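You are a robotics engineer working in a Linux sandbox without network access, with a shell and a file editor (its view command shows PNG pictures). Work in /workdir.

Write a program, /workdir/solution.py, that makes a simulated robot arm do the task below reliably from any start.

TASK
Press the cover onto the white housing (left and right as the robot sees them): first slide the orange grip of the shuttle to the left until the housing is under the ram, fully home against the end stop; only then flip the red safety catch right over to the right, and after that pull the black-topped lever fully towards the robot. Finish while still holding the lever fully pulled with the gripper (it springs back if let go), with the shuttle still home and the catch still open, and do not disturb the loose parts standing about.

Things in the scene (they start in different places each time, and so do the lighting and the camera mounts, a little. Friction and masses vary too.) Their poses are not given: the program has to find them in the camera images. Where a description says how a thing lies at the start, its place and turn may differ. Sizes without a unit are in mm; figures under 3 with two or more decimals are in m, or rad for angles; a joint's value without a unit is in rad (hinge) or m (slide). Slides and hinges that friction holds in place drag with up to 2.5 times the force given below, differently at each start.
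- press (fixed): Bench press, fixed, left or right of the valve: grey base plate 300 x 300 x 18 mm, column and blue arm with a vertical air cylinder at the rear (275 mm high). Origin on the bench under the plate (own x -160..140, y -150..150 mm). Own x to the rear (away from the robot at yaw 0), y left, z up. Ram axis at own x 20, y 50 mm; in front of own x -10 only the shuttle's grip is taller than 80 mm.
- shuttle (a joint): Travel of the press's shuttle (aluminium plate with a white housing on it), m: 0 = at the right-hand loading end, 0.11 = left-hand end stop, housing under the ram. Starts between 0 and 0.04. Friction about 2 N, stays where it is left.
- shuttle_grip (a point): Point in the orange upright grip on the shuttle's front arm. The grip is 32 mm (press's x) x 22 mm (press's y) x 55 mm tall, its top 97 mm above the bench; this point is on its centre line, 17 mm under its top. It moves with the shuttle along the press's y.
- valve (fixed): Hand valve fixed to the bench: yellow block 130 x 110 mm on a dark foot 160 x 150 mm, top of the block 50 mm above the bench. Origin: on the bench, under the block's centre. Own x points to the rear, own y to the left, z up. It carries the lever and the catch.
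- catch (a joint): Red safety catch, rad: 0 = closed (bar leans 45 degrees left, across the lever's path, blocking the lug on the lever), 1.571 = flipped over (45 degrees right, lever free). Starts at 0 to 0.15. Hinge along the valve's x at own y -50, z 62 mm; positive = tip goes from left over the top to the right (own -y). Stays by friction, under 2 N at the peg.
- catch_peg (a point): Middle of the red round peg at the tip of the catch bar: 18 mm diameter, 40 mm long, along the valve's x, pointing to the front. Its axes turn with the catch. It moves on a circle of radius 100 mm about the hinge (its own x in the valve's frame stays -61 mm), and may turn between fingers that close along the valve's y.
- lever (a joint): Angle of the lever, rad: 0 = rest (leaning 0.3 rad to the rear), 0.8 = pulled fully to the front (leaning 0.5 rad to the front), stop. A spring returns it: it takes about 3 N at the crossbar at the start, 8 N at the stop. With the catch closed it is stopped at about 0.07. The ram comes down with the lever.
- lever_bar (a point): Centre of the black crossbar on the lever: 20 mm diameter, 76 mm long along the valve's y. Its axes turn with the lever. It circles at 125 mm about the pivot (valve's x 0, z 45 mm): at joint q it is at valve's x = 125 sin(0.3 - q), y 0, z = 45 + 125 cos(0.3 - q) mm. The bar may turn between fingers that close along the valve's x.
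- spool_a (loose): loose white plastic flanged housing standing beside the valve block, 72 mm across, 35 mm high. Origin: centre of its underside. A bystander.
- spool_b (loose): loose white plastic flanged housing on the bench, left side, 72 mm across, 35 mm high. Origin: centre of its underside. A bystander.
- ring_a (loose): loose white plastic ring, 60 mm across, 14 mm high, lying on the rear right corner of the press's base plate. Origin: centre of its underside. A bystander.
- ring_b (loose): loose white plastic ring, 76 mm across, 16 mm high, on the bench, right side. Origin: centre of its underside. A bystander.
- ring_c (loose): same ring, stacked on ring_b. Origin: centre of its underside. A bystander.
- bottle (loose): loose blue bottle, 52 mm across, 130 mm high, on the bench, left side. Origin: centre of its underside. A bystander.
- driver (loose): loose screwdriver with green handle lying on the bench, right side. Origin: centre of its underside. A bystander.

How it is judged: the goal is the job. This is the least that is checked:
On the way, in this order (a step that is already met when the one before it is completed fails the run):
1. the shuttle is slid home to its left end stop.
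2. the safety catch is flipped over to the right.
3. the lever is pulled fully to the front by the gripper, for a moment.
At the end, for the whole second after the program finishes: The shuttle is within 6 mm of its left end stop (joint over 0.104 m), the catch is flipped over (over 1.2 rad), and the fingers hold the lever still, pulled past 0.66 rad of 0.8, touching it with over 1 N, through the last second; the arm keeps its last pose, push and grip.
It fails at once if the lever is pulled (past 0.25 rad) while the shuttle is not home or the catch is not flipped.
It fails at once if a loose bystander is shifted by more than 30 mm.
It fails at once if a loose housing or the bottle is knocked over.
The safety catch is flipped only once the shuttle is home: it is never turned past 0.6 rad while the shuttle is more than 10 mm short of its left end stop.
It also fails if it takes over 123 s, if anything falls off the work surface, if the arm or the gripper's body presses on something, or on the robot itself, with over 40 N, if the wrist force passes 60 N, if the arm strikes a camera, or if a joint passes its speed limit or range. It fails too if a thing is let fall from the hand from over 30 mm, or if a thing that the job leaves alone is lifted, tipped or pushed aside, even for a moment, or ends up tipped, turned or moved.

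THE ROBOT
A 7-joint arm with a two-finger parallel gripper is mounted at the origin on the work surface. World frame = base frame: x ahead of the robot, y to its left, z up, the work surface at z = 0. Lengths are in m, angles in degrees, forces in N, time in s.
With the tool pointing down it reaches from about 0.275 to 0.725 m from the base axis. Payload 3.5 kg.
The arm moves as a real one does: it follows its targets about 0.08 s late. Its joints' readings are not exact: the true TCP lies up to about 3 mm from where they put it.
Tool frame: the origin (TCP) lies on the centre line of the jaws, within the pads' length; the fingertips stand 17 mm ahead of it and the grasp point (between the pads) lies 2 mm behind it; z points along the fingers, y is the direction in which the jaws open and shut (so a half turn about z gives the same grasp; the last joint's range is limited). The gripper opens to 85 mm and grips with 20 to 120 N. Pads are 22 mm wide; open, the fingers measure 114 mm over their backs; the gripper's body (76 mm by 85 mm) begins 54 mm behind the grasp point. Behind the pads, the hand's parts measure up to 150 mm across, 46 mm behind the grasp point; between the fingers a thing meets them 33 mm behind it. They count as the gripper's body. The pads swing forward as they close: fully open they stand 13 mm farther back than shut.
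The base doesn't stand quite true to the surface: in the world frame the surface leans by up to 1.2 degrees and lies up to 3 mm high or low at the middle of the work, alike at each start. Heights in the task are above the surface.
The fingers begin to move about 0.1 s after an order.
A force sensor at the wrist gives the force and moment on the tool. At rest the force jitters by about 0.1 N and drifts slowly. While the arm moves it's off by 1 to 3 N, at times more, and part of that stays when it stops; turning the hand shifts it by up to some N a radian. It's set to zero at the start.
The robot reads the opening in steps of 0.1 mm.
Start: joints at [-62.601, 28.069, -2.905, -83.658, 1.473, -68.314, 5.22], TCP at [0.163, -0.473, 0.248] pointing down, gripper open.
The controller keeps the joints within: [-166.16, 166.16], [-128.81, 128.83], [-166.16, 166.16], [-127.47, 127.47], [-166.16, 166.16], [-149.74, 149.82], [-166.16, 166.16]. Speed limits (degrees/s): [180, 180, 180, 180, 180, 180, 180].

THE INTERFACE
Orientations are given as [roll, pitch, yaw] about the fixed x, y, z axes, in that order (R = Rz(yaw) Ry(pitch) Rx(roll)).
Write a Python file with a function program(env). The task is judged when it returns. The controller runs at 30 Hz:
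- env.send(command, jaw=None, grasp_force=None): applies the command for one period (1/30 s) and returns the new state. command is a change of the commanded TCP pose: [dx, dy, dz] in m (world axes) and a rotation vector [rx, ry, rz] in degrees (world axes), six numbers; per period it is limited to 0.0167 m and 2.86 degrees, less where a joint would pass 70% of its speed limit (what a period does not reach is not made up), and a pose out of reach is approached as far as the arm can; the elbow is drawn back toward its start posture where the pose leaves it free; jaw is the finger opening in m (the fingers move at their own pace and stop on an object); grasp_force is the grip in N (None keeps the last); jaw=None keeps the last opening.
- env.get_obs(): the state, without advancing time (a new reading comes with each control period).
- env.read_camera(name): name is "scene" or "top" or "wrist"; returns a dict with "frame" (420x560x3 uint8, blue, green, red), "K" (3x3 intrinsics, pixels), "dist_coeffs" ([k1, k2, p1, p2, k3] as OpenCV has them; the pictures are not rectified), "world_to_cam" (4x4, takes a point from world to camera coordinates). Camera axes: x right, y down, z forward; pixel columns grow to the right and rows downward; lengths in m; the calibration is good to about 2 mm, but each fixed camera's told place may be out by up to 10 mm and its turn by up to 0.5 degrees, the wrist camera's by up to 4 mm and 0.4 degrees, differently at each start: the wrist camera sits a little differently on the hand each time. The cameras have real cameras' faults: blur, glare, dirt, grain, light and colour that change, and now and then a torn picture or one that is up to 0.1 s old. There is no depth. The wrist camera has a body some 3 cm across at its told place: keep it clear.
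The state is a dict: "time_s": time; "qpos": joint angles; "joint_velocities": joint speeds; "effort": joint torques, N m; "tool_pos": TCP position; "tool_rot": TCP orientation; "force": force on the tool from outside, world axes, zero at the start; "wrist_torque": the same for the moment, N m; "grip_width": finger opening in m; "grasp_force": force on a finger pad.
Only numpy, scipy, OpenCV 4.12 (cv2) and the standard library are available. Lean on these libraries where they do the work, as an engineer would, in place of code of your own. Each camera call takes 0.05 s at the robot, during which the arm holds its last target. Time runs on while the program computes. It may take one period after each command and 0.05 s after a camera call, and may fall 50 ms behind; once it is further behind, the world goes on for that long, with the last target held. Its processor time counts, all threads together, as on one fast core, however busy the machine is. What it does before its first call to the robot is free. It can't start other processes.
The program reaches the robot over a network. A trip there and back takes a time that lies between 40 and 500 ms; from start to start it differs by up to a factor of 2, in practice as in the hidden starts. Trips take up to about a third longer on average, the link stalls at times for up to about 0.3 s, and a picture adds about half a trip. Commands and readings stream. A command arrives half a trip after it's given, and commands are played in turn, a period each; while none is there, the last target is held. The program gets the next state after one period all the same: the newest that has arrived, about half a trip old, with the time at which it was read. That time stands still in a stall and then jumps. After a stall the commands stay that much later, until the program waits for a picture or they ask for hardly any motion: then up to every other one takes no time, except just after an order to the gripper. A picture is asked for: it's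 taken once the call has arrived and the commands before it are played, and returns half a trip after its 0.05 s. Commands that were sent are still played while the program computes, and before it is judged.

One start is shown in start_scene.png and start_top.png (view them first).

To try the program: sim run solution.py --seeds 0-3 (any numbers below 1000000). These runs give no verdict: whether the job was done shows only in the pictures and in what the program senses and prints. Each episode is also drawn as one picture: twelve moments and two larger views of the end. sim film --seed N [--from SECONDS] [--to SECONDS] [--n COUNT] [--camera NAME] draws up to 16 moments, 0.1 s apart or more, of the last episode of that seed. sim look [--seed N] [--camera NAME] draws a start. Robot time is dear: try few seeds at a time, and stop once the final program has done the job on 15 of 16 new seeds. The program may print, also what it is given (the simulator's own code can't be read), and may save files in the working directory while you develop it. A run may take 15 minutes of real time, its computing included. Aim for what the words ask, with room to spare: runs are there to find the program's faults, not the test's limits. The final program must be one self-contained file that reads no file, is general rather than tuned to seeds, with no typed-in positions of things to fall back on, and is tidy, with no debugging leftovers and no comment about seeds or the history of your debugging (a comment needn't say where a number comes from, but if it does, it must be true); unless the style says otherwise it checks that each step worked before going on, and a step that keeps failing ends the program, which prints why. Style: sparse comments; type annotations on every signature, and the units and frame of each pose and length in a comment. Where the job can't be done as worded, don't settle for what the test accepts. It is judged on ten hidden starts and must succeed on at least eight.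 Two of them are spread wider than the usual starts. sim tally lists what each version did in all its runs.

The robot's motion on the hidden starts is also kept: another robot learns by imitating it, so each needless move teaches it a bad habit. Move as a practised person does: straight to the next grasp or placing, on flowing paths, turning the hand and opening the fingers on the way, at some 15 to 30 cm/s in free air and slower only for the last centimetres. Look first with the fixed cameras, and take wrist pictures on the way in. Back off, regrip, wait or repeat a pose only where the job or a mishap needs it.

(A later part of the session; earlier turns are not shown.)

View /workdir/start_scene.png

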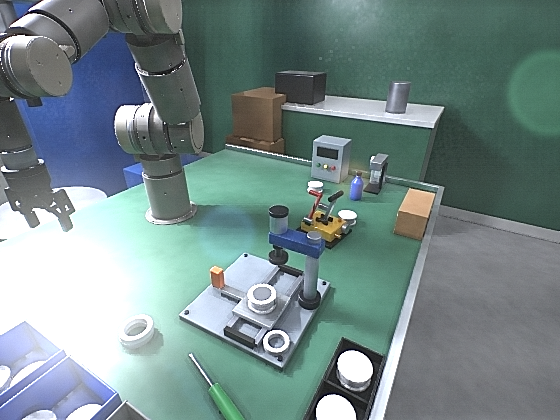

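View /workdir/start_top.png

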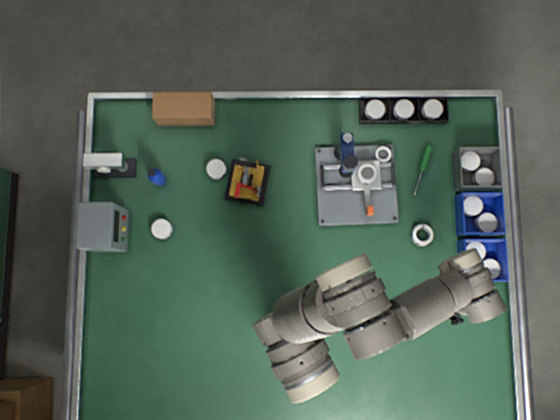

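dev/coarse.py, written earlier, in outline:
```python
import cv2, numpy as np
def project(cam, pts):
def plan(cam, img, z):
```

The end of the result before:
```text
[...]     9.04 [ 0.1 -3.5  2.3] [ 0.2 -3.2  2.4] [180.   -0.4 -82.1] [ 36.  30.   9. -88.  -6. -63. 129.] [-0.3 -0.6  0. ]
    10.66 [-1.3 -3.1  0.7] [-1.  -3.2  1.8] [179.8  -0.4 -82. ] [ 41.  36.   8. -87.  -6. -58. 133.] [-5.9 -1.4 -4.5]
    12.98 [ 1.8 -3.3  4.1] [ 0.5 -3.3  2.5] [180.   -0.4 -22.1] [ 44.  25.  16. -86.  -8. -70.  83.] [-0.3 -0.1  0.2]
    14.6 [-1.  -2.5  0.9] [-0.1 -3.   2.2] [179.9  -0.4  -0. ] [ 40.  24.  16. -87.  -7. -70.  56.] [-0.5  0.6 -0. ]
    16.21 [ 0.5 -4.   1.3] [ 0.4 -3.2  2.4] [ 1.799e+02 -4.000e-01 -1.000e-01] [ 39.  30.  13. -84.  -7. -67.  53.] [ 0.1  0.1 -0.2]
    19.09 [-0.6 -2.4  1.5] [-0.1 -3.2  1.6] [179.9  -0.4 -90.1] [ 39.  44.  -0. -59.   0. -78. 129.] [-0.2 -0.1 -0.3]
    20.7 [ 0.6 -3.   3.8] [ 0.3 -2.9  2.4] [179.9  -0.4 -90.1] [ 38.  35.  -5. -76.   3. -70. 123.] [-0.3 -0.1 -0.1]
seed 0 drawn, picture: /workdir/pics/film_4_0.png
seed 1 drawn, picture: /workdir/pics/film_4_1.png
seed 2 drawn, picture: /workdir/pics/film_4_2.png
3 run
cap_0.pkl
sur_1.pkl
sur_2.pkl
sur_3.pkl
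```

```bash
cd /workdir; python3 -c "
import cv2,numpy as np,pickle
np.set_printoptions(suppress=True,linewidth=200)
for k in (1,2,3):
    d=pickle.load(open(f'data/sur_{k}.pkl','rb'))
    ims=[f[0]['frame'] for f in d['f']]+[d['w0']['frame'],d['top']['frame']]
    cv2.imwrite(f's{k}.png',np.vstack([np.hstack(ims[i*3:i*3+3]) for i in range(3)]))
    print(d['o0']['tool_pos'],d['o0']['tool_rot'])
    for p,o in d['log'][:60:4]: print(round(o['time_s'],3),np.round(p*1000,1),np.round(np.array(o['tool_pos'])*1000,1),np.round(o['tool_rot'],2),np.round(o['force'],1))
"
```

View /workdir/s1.png

View /workdir/s2.png

View /workdir/pics/film_4_2.png

```text
[ 0.16326679 -0.46944639  0.24602792] [-179.93552233    0.39375435  -70.86167516]
3.925 [ 163.3 -469.3  246. ] [ 163.3 -469.5  246.1] [-179.94    0.39  -70.86] [ 0.1 -0.1 -0.2]
4.05 [ 164.9 -465.3  245.7] [ 163.3 -469.5  246.1] [-179.94    0.39  -70.86] [ 0.1 -0.1 -0.2]
4.192 [ 168.3 -456.3  245.1] [ 163.3 -469.4  246.2] [-179.94    0.38  -70.89] [-0.2 -0.5 -0.8]
4.325 [ 173.6 -442.7  244.2] [ 165.1 -466.9  247.3] [179.98   0.11 -71.09] [-1.1 -0.4 -0.2]
4.458 [ 180.4 -425.   243. ] [ 168.8 -457.2  246.9] [179.99   0.07 -71.46] [ 0.7  0.3 -0.8]
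4.592 [ 188.8 -403.4  241.6] [ 174.6 -443.1  246.3] [179.99   0.   -71.93] [ 0.2 -0.5 -1.1]
4.717 [ 198.4 -378.5  239.9] [ 181.2 -426.1  245.3] [179.99  -0.03 -72.49] [-0.8 -1.2  0.1]
4.858 [ 209.2 -350.7  238. ] [ 190.2 -402.8  243.9] [179.99  -0.06 -73.29] [ 0.6 -1.5 -0.4]
4.992 [ 220.9 -320.2  235.9] [ 200.  -377.5  242.4] [180.    -0.1  -74.16] [ 1.5 -0.1  0.1]
5.125 [ 233.5 -287.6  233.7] [ 210.9 -349.3  240.7] [-179.99   -0.14  -75.13] [-2.6 -0.6 -1.5]
5.258 [ 246.8 -253.2  231.4] [ 223.  -318.3  238.6] [-179.9    -0.14  -76.23] [ 0.4 -1.7  0.5]
5.392 [ 260.6 -217.4  229. ] [ 235.9 -285.1  236.5] [-179.82   -0.13  -77.4 ] [-0.9  1.  -1.7]
5.525 [ 274.8 -180.7  226.5] [ 248.8 -250.7  234.3] [-179.81   -0.16  -78.64] [-0.2 -0.5  1.7]
5.658 [ 289.2 -143.5  224. ] [ 262.  -215.3  232.1] [-179.8    -0.18  -79.96] [0.6 0.5 0.6]
5.792 [ 303.7 -106.   221.4] [ 276.2 -178.5  229.7] [-179.77   -0.17  -81.19] [ 0.5 -2.   0.9]
[ 0.16326668 -0.4694474   0.24602491] [-179.93561902    0.39354096  -70.8612509 ]
4.3 [ 163.6 -469.3  246. ] [ 163.3 -469.5  246.1] [-179.94    0.39  -70.86] [-0.2  0.4  0.1]
4.433 [ 171.7 -465.8  244.8] [ 163.3 -469.5  246. ] [-179.94    0.39  -70.86] [-0.1  0.4  0.1]
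4.567 [ 189.2 -458.2  242.2] [ 163.3 -469.5  246. ] [-179.94    0.39  -70.86] [-0.2  0.4  0.1]
4.7 [ 214.1 -447.4  238.6] [ 166.2 -468.7  246. ] [-179.95    0.34  -71.13] [-0.1 -0.8 -0.9]
4.833 [ 244.7 -434.1  234.1] [ 180.  -465.2  245.8] [-179.92    0.    -71.44] [-0.6 -0.2  0.7]
4.967 [ 279.2 -419.1  229. ] [ 201.1 -455.6  243. ] [-179.94   -0.03  -71.93] [-1.  -1.9  0.6]
5.1 [ 315.7 -403.2  223.7] [ 228.8 -443.9  240.4] [-179.94   -0.23  -72.6 ] [-0.3  0.7  0.3]
5.233 [ 352.4 -387.3  218.3] [ 261.3 -428.7  235. ] [-179.97   -0.15  -73.29] [ 0.6  2.2 -0.9]
5.367 [ 387.6 -372.   213.2] [ 296.5 -412.4  229.1] [179.98  -0.07 -74.06] [-0.8 -0.6 -0.5]
5.5 [ 419.3 -358.2  208.5] [ 333.6 -396.6  223.7] [179.98  -0.14 -74.85] [-0.5 -1.   0.3]
5.633 [ 445.8 -346.7  204.6] [ 370.4 -381.2  218.2] [-179.98   -0.26  -75.63] [1.  1.8 0.2]
5.767 [ 465.3 -338.2  201.8] [ 404.1 -366.3  213. ] [180.    -0.26 -76.35] [ 0.2  1.  -0.5]
5.9 [ 475.9 -333.6  200.2] [ 433.5 -353.4  208.4] [179.98  -0.27 -76.98] [-1.   1.1 -0.5]
6.9 [ 476.9 -331.1  197.6] [ 477.4 -336.1  202.4] [179.94  -0.4  -78.08] [ 0.2  0.3 -0.1]
7.033 [ 474.4 -319.2  182.4] [ 477.5 -336.   202.4] [179.96  -0.39 -78.06] [0.5 0.5 0. ]
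[ 0.16327104 -0.46944986  0.24602617] [-179.93576396    0.39309016  -70.86081039]
4.417 [ 163.3 -469.3  246. ] [ 163.3 -469.5  246. ] [-179.94    0.39  -70.86] [ 0.2 -0.3  0.3]
4.55 [ 164.5 -465.7  245.8] [ 163.3 -469.5  246.1] [-179.94    0.39  -70.86] [ 0.2 -0.3  0.2]
4.683 [ 167.2 -457.5  245.3] [ 163.3 -469.5  246. ] [-179.94    0.39  -70.86] [ 0.2 -0.3  0.2]
4.817 [ 171.3 -445.2  244.6] [ 163.3 -469.4  246.1] [-179.93    0.39  -70.86] [ 0.4 -0.1  0.1]
4.95 [ 176.7 -428.9  243.6] [ 164.5 -468.2  247.2] [-179.98    0.15  -70.95] [ 0.  -0.8 -0.4]
5.083 [ 183.3 -409.   242.5] [ 166.5 -461.2  247.3] [179.98   0.08 -71.1 ] [ 0.2 -0.6 -1.4]
5.217 [ 191.  -385.9  241.1] [ 170.8 -449.4  246.8] [179.99   0.02 -71.26] [ 0.3 -1.1 -1.4]
5.35 [ 199.6 -359.9  239.6] [ 176.2 -433.5  246.1] [179.99  -0.02 -71.48] [-0.3 -0.2 -0.7]
5.483 [ 209.1 -331.2  237.9] [ 182.7 -414.1  245.1] [179.99  -0.05 -71.75] [-1.   0.2 -0.4]
5.617 [ 219.4 -300.3  236. ] [ 190.2 -391.4  244. ] [180.    -0.08 -72.09] [-0.3 -0.4  0.6]
5.75 [ 230.3 -267.3  234.1] [ 198.7 -365.7  242.6] [-179.99   -0.12  -72.46] [ 0.8 -0.9 -0.1]
5.883 [ 241.7 -232.7  232.1] [ 208.2 -337.2  241.1] [-179.94   -0.14  -72.9 ] [ 0.9 -2.9  0.2]
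6.017 [ 253.6 -196.8  229.9] [ 218.8 -306.   239.2] [-179.81   -0.12  -73.43] [-0.4 -0.2 -0.5]
6.15 [ 265.9 -159.9  227.8] [ 229.5 -273.4  237.5] [-179.8    -0.15  -73.9 ] [-0.5  1.3 -0.4]
6.283 [ 278.3 -122.3  225.5] [ 239.8 -239.6  235.7] [-179.8    -0.19  -74.57] [-0.6 -1.5 -0.3]
```

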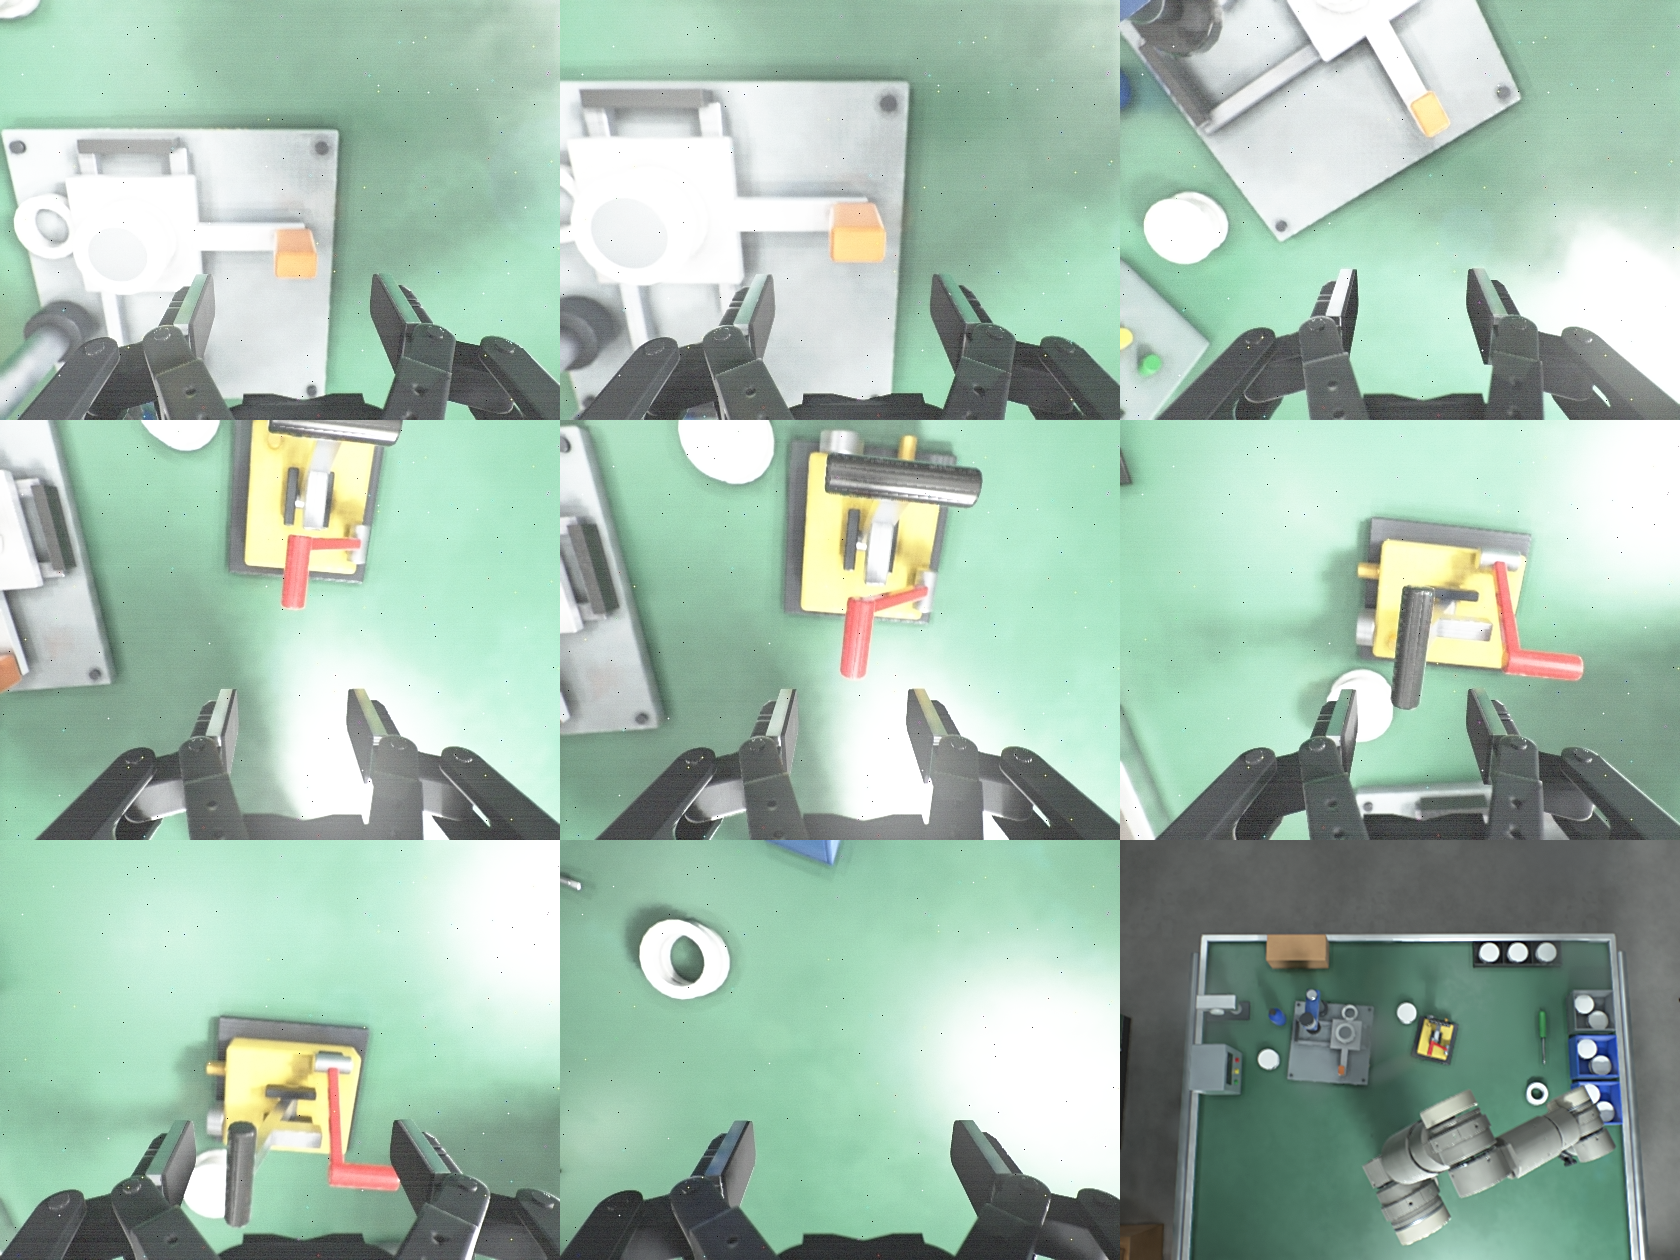

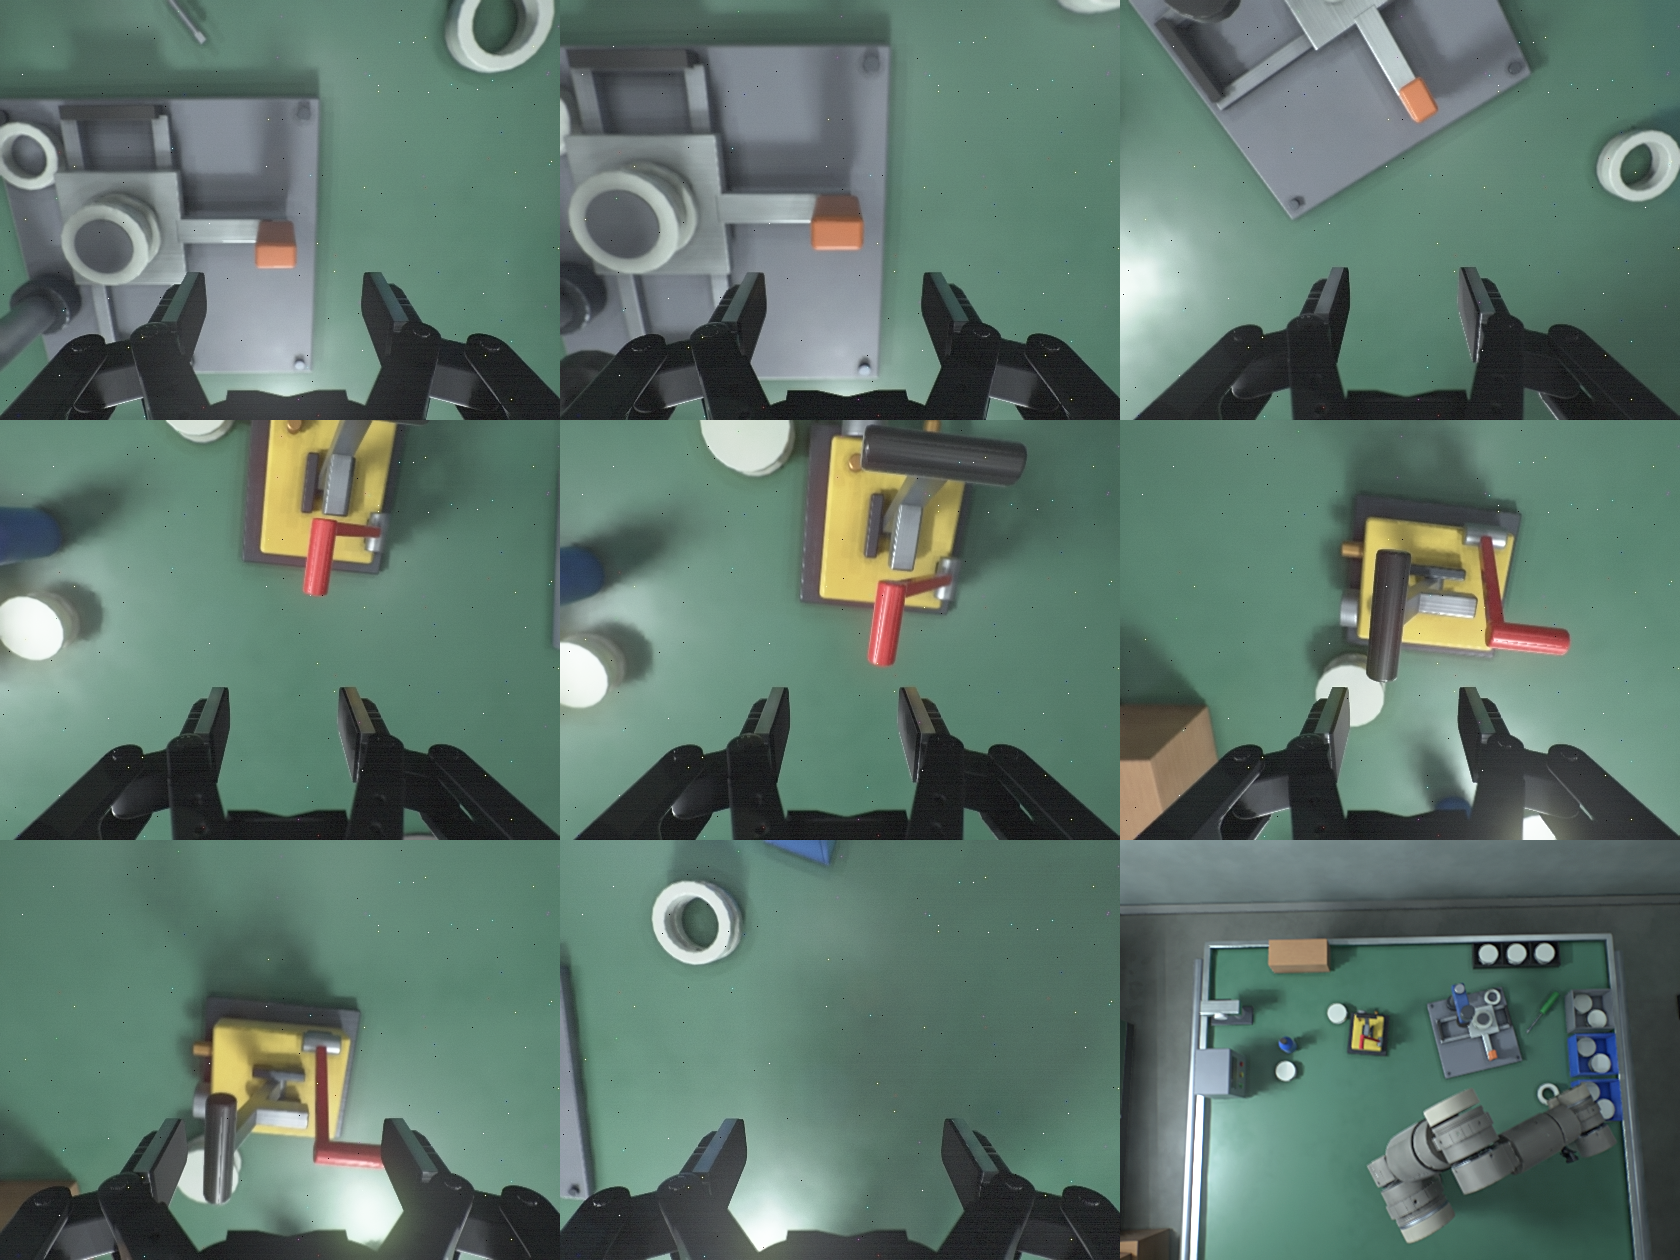

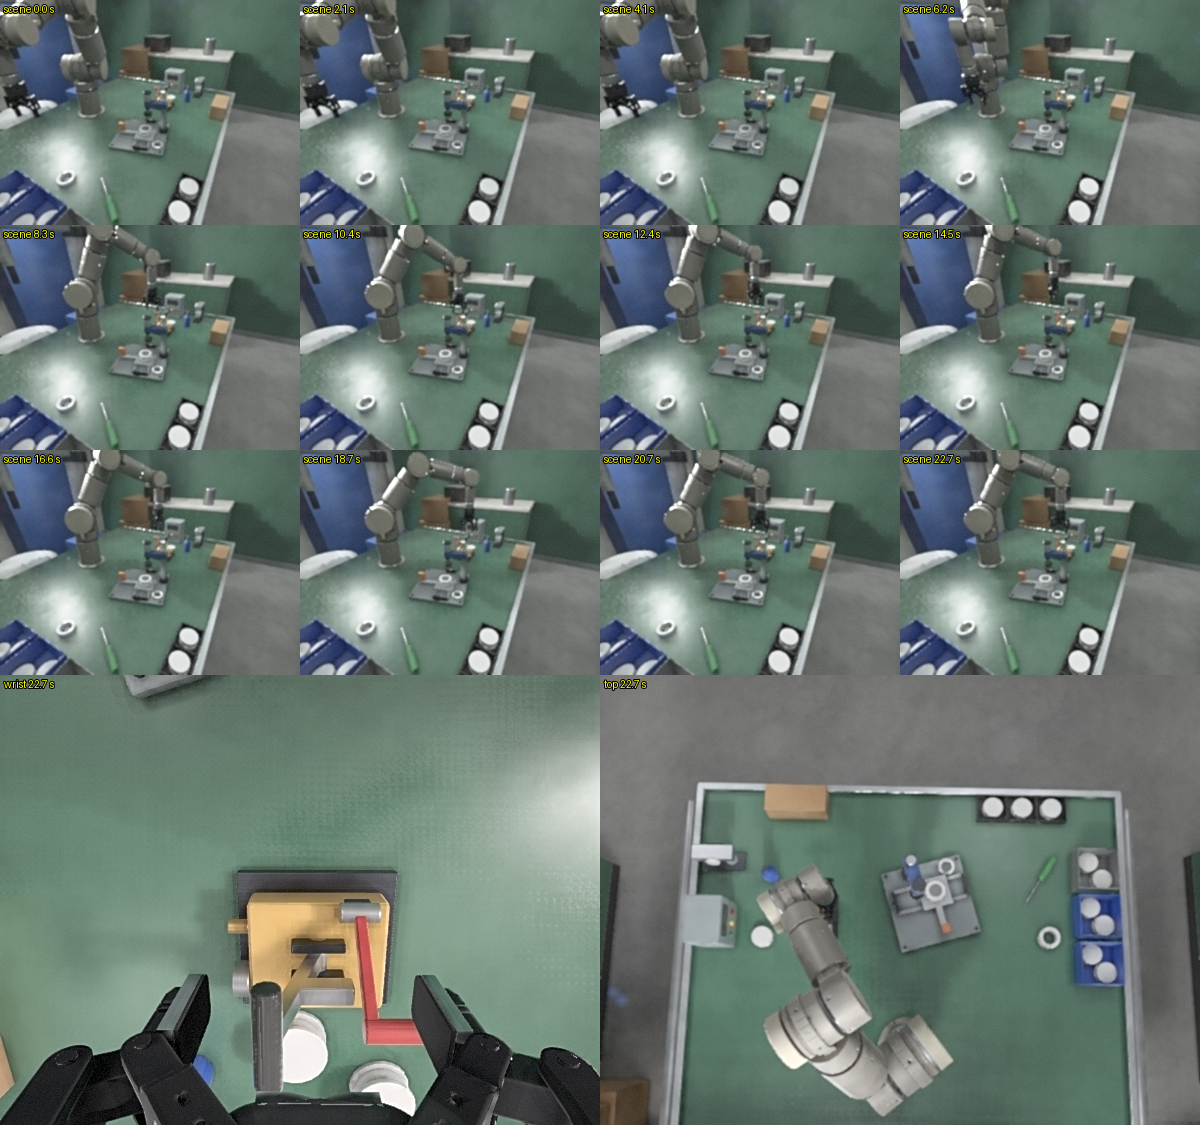

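```bash
cd /workdir; cat > dev/a.py <<'E'
import cv2,numpy as np,pickle,sys
sys.path.insert(0,'dev')
from coarse import project
from scipy.spatial.transform import Rotation as Rot
np.set_printoptions(suppress=True,linewidth=200,precision=2)
d=pickle.load(open('data/sur_3.pkl','rb'))
for p,o in d['log']:
    if 9.6<o['time_s']<11.9: print(round(o['time_s'],3),np.round(p*1000,1),np.round(np.array(o['tool_pos'])*1000,1),np.round(o['force'],1))
rows=[]
for k in (1,2,3):
    d=pickle.load(open(f'data/sur_{k}.pkl','rb')); row=[]
    for c,o in [(d['w0'],d['o0']),d['f'][0][2:],d['f'][4][2:]]:
        T=np.eye(4);T[:3,:3]=Rot.from_euler('xyz',o['tool_rot'],degrees=True).as_matrix();T[:3,3]=o['tool_pos']
        C=np.linalg.inv(T)@np.linalg.inv(c['world_to_cam']); print(k,C[:3,3]*1000,Rot.from_matrix(C[:3,:3]).as_euler('xyz',degrees=True),o['grip_width'],c['K'][[0,1,0,1],[0,1,2,2]],c['dist_coeffs'])
        w=o['grip_width']; im=cv2.resize(c['frame'],None,fx=3,fy=3,interpolation=cv2.INTER_CUBIC)
        tip=0.017-0.013*(w/0.085)**2.5
        for s in (-1,1):
            P=np.array([[.011,s*w/2,tip],[-.011,s*w/2,tip],[-.011,s*w/2,tip-.037],[.011,s*w/2,tip-.037]])@T[:3,:3].T+T[:3,3]
            cv2.polylines(im,[((project(c,P)+.5)*3).astype(int)],True,(0,0,255))
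        row.append(im[760:1140,420:1320])
    rows.append(np.vstack(row))
cv2.imwrite('m.png',np.hstack(rows[:2]))
cv2.imwrite('z.png',rows[2])
E
python3 dev/a.py
```

View /workdir/m.png

```text
9.633 [421.6 310.7 199.4] [421.9 307.  202.4] [-0.3 -0.6  0.1]
9.667 [421.4 312.1 197.6] [421.9 306.9 202.4] [-0.2 -0.4  0.2]
9.7 [421.1 314.3 194.8] [421.9 307.  202.4] [-0.2 -0.6  0.2]
9.733 [420.7 317.1 191.2] [421.9 307.  202.4] [-0.3 -0.6  0.1]
9.767 [420.3 320.4 187. ] [421.9 307.  202.4] [-0.2 -0.4  0.2]
9.8 [419.7 324.1 182.4] [421.9 307.  202.4] [-0.2 -0.5  0.2]
9.833 [419.2 328.  177.5] [421.9 307.  202.4] [-0.2 -0.5  0.2]
9.867 [418.6 332.  172.5] [421.9 307.  202.4] [-0.3 -0.4  0.1]
9.9 [418.1 335.8 167.6] [421.9 307.  202.4] [-0.3 -0.4  0.1]
9.933 [417.6 339.5 163. ] [421.9 307.  202.4] [-0.3 -0.6  0.1]
9.967 [417.1 342.8 158.8] [421.9 307.  202.3] [-0.3 -0.7  0.4]
10.0 [416.7 345.7 155.2] [421.8 307.  202.2] [-0.4 -0.8  0.6]
10.033 [416.4 347.9 152.4] [421.7 307.3 201.8] [-0.4 -0.6  1.2]
10.067 [416.2 349.3 150.6] [421.6 308.4 200.8] [-0.3 -1.8  2.3]
10.1 [416.1 349.8 150. ] [421.7 310.5 198.7] [ 0.9 -2.1  1.1]
11.25 [416.  349.9 150.2] [415.2 346.6 151.8] [-5.9 -1.5 -4.5]
11.283 [415.5 350.2 150.9] [415.2 346.6 151.8] [-5.9 -1.4 -4.3]
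11.317 [414.8 350.6 152. ] [415.2 346.6 151.8] [-5.9 -1.5 -4.3]
11.35 [413.9 351.2 153.4] [415.2 346.6 151.8] [-5.8 -1.6 -4.4]
11.383 [412.6 351.9 155.3] [415.2 346.6 151.8] [-5.8 -1.6 -4.4]
11.417 [411.2 352.8 157.4] [415.2 346.6 151.8] [-5.8 -1.5 -4.4]
11.45 [409.6 353.8 159.9] [415.2 346.6 151.8] [-5.9 -1.6 -4.5]
11.483 [407.7 355.  162.6] [415.2 346.6 151.8] [-5.8 -1.6 -4.4]
11.517 [405.8 356.2 165.6] [415.2 346.6 151.8] [-5.8 -1.6 -4.4]
11.55 [403.6 357.5 168.9] [415.2 346.6 151.8] [-5.9 -1.5 -4.3]
11.583 [401.3 359.  172.3] [415.2 346.6 151.8] [-5.8 -1.6 -4.5]
11.617 [398.9 360.5 175.9] [415.2 346.6 151.8] [-5.9 -1.3 -4.5]
11.65 [396.4 362.  179.7] [415.2 346.5 151.8] [-6.4 -1.1 -3.9]
11.683 [393.8 363.6 183.6] [414.2 346.7 152.1] [-19.2   3.2   6.9]
11.717 [391.2 365.3 187.6] [412.3 347.5 152.8] [-23.2   4.3   6.7]
11.75 [388.4 367.  191.7] [410.1 348.1 153.5] [-25.8   2.7   4.5]
11.783 [385.7 368.7 195.8] [408.1 348.3 154.7] [-32.    0.7   1.4]
11.817 [382.9 370.4 200. ] [407.3 347.5 156.1] [-16.5 -11.  -15.4]
11.85 [380.2 372.1 204.2] [407.1 345.9 157.8] [-11.5 -14.1 -20.5]
11.883 [377.4 373.8 208.3] [406.9 344.2 160. ] [ -7.5 -19.5 -28.9]
1 [  82.86   -3.38 -125.64] [-18.5   -0.01  90.02] 0.085442 [343.45 343.01 280.23 208.42] [-0.05  0.06  0.    0.   -0.02]
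1 [  82.92   -3.47 -125.66] [-18.49  -0.02  90.01] 0.069972 [343.45 343.01 280.23 208.42] [-0.05  0.06  0.    0.   -0.02]
1 [  82.85   -3.45 -125.41] [-18.53  -0.02  90.02] 0.049980000000000004 [343.45 343.01 280.23 208.42] [-0.05  0.06  0.    0.   -0.02]
2 [  82.86   -3.38 -125.64] [-18.5   -0.01  90.02] 0.085442 [343.45 343.01 280.23 208.42] [-0.05  0.06  0.    0.   -0.02]
2 [  82.71   -3.51 -125.51] [-18.51  -0.01  90.  ] 0.069972 [343.45 343.01 280.23 208.42] [-0.05  0.06  0.    0.   -0.02]
2 [  82.87   -3.39 -125.61] [-18.5   -0.01  90.02] 0.049980000000000004 [343.45 343.01 280.23 208.42] [-0.05  0.06  0.    0.   -0.02]
3 [  82.86   -3.38 -125.63] [-18.5   -0.01  90.02] 0.085442 [343.45 343.01 280.23 208.42] [-0.05  0.06  0.    0.   -0.02]
3 [  82.93   -3.36 -125.58] [-18.49  -0.01  90.02] 0.069972 [343.45 343.01 280.23 208.42] [-0.05  0.06  0.    0.   -0.02]
3 [  82.9    -3.34 -125.59] [-18.5   -0.01  90.02] 0.049980000000000004 [343.45 343.01 280.23 208.42] [-0.05  0.06  0.    0.   -0.02]
```

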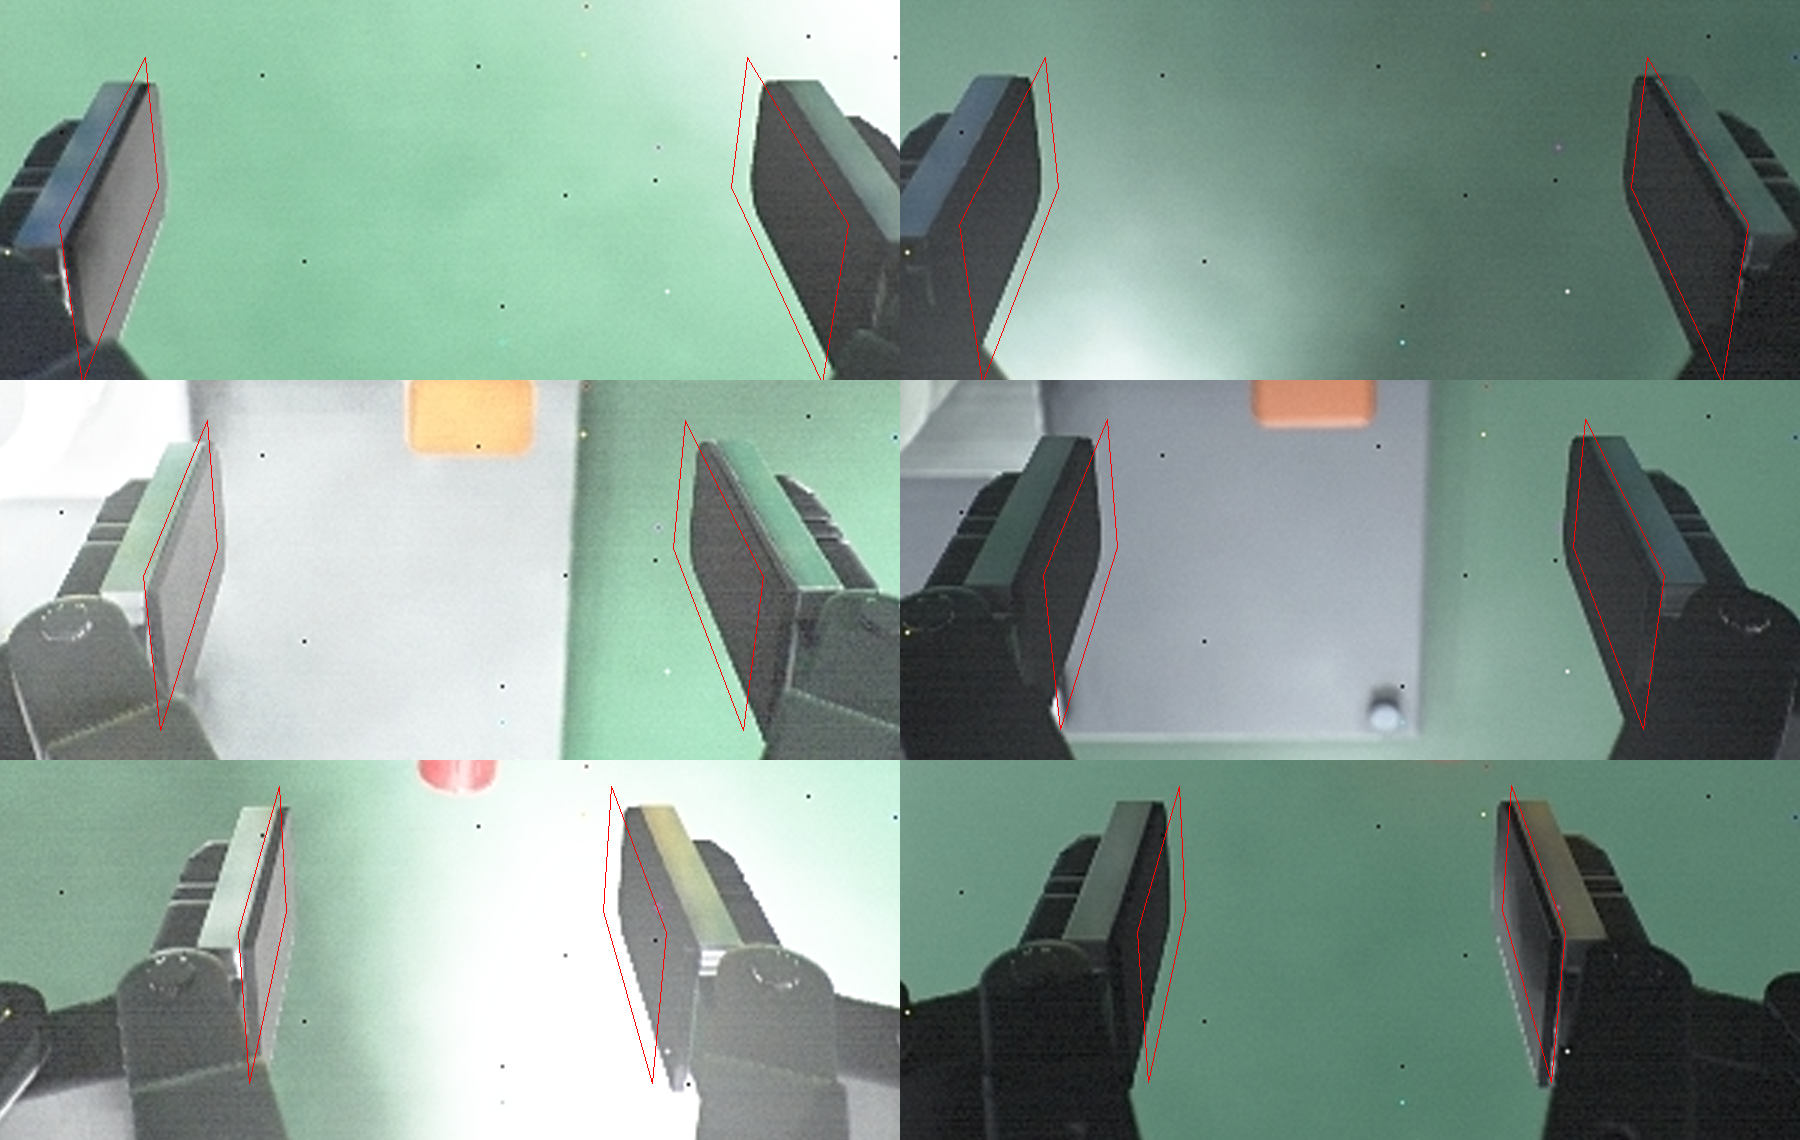

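```bash
cd /workdir; cat > dev/kin.py <<'E'
import numpy as np,pickle
from scipy.spatial.transform import Rotation as Rot
from scipy.optimize import least_squares
np.set_printoptions(suppress=True,linewidth=200,precision=4)
def fk(q,p):
    R=Rot.identity(); x=np.zeros(3); q=np.radians(q)
    ax=np.array([[0,0,1],[0,1,0],[0,0,1],[0,-1,0],[0,0,1],[0,-1,0],[0,0,1.]])
    off=[(0,0,0),(0,0,p[0]),(0,0,0),(p[4],p[6],p[1]),(p[5],0,0),(0,p[7],p[2]),(p[8],0,0)]
    for i in range(7):
        x=x+R.apply(off[i]); R=R*Rot.from_rotvec(ax[i]*q[i])
    return x+R.apply([0,0,p[3]]),R
if __name__=='__main__':
    L=[o for k in (1,2,3) for _,o in pickle.load(open(f'data/sur_{k}.pkl','rb'))['log'][::12]]
    r=least_squares(lambda p:np.concatenate([fk(o['qpos'],p)[0]-o['tool_pos'] for o in L]),[.28,.42,.31,.3,0,0,0,0,0])
    print(r.x,np.abs(r.fun).max())
    for o in L[::20]: print((fk(o['qpos'],r.x)[1].inv()*Rot.from_euler('xyz',o['tool_rot'],degrees=True)).as_euler('xyz',degrees=True))
E
python3 dev/kin.py
python3 -c "
import cv2,numpy as np,pickle
d=pickle.load(open('data/sur_3.pkl','rb'));e=pickle.load(open('data/sur_2.pkl','rb'))
a=[d['f'][4][2]['frame'][0:280,170:470],d['f'][5][2]['frame'][40:320,170:470],e['f'][2][2]['frame'][0:280,20:320],e['f'][1][2]['frame'][20:300,60:360]]
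cv2.imwrite('z.png',cv2.resize(np.vstack([np.hstack(a[:2]),np.hstack(a[2:])]),None,fx=2.7,fy=2.7,interpolation=cv2.INTER_CUBIC))
for k in (1,2,3):
    d=pickle.load(open(f'data/sur_{k}.pkl','rb'))
    print([round(float(np.abs(cv2.medianBlur(f[0]['frame'],3).astype(int)-cv2.medianBlur(f[2]['frame'],3)).mean()),1) for f in d['f']])
"
```

View /workdir/z.png

```text
[ 0.3083  0.4197  0.344   0.3084  0.0078 -0.0055  0.008  -0.0648  0.0173] 0.02062767301520052
[  0.       0.     179.9996]
[ -0.       0.     179.9996]
[ -0.       0.     179.9996]
[ -0.       0.     179.9996]
[2.5, 4.9, 5.7, 2.4, 5.6, 2.4, 3.4]
[3.0, 5.5, 3.9, 1.9, 4.4, 1.8, 4.2]
[1.2, 2.3, 5.1, 4.2, 3.8, 19.8, 2.8]
```

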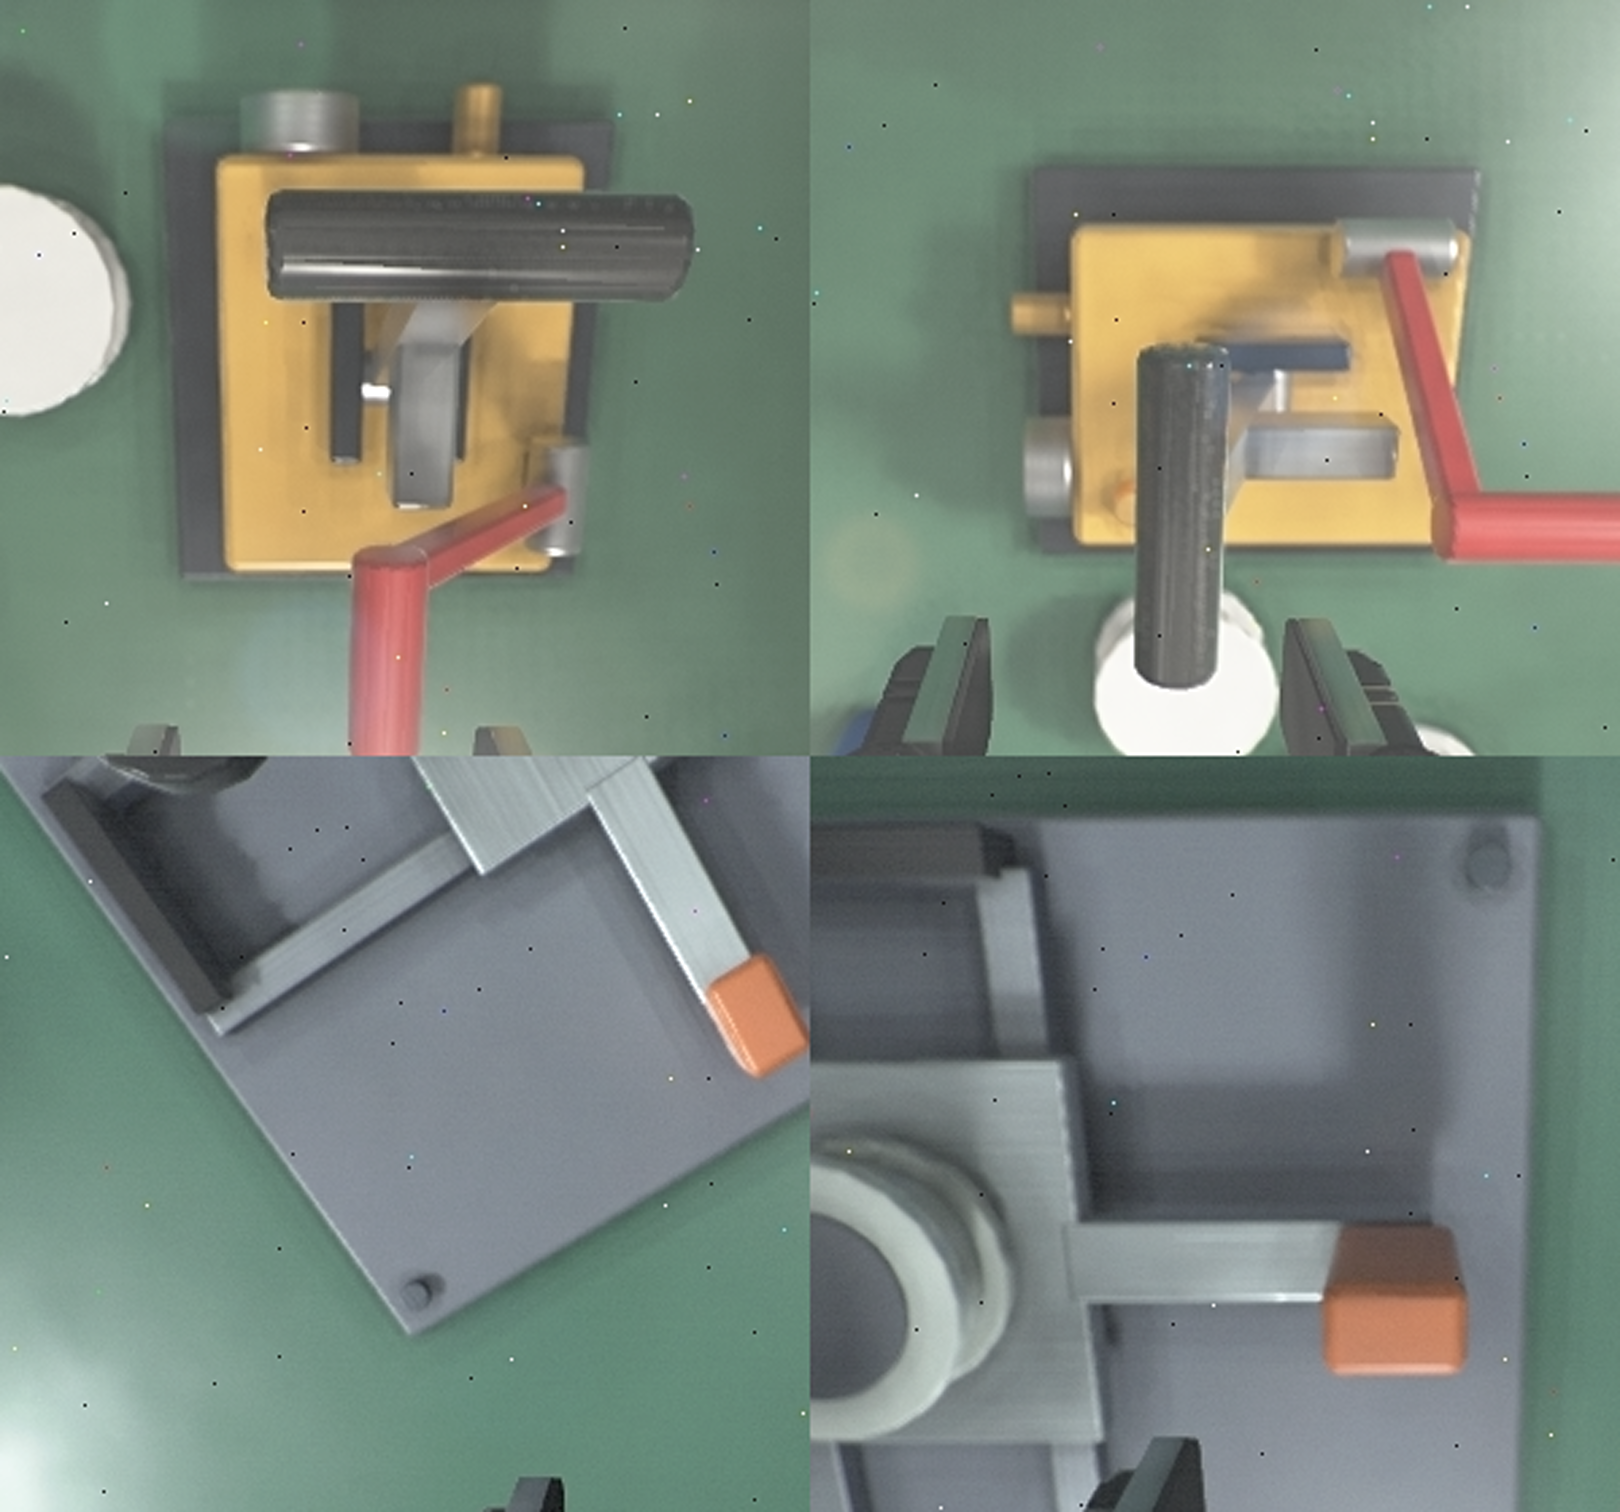

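```bash
cd /workdir; cat > dev/kin.py <<'E'
import numpy as np,pickle
from scipy.spatial.transform import Rotation as Rot
from scipy.optimize import least_squares
np.set_printoptions(suppress=True,linewidth=200,precision=4)
def fk(q,p):
    R=Rot.identity(); x=np.zeros(3); q=np.radians(q)
    ax=np.array([[0,0,1],[0,1,0],[0,0,1],[0,-1,0],[0,0,1],[0,-1,0],[0,0,1.]])
    off=[(0,0,0),(p[9],0,p[0]),(p[10],p[11],0),(p[4],p[6],p[1]),(p[5],0,0),(p[12],p[7],p[2]),(p[8],0,0)]
    for i in range(7):
        x=x+R.apply(off[i]); R=R*Rot.from_rotvec(ax[i]*q[i])
    return x+R.apply([0,0,p[3]]),R
if __name__=='__main__':
    L=[o for k in (1,2,3) for _,o in pickle.load(open(f'data/sur_{k}.pkl','rb'))['log'][::12]]
    r=least_squares(lambda p:np.concatenate([fk(o['qpos'],p)[0]-o['tool_pos'] for o in L]),[.28,.42,.31,.3]+[0]*9)
    print(r.x,np.abs(r.fun).max()); p=r.x
    for z in (0.08,0.16,0.23):
      for lean in (0,10):
        rr=[]
        for q4 in np.linspace(-127.4,-5,60):
            s=least_squares(lambda v:fk([0,v[0],0,q4,0,-(180-lean-v[0]+q4),0],p)[0][2]-z,[40]); v=s.x
            if abs(s.fun[0])<1e-4: rr.append(np.hypot(*fk([0,v[0],0,q4,0,-(180-lean-v[0]+q4),0],p)[0][:2]))
        print(z,lean,min(rr),max(rr))
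E
python3 dev/kin.py
python3 -c "
import cv2,numpy as np,pickle
d=pickle.load(open('data/sur_3.pkl','rb'))
cv2.imwrite('z.png',np.hstack([d['f'][5][0]['frame'],d['f'][5][2]['frame'],d['top']['frame']]))"
```

View /workdir/z.png

```text
[ 0.3447  0.4167  0.3311  0.3441  0.     -0.     -0.0993 -0.0761  0.      0.     -0.      0.1194  0.    ] 1.9409168716677527e-10
0.08 0 0.33541268702883287 0.7449955353384546
0.08 10 0.39565003620286004 0.8051283659796055
0.16 0 0.30561551284319766 0.7320639003423974
0.16 10 0.36720259977273717 0.7927717308815955
0.23 0 0.25726990940735694 0.7132352422246135
0.23 10 0.3204603122648066 0.7744765467379712
```

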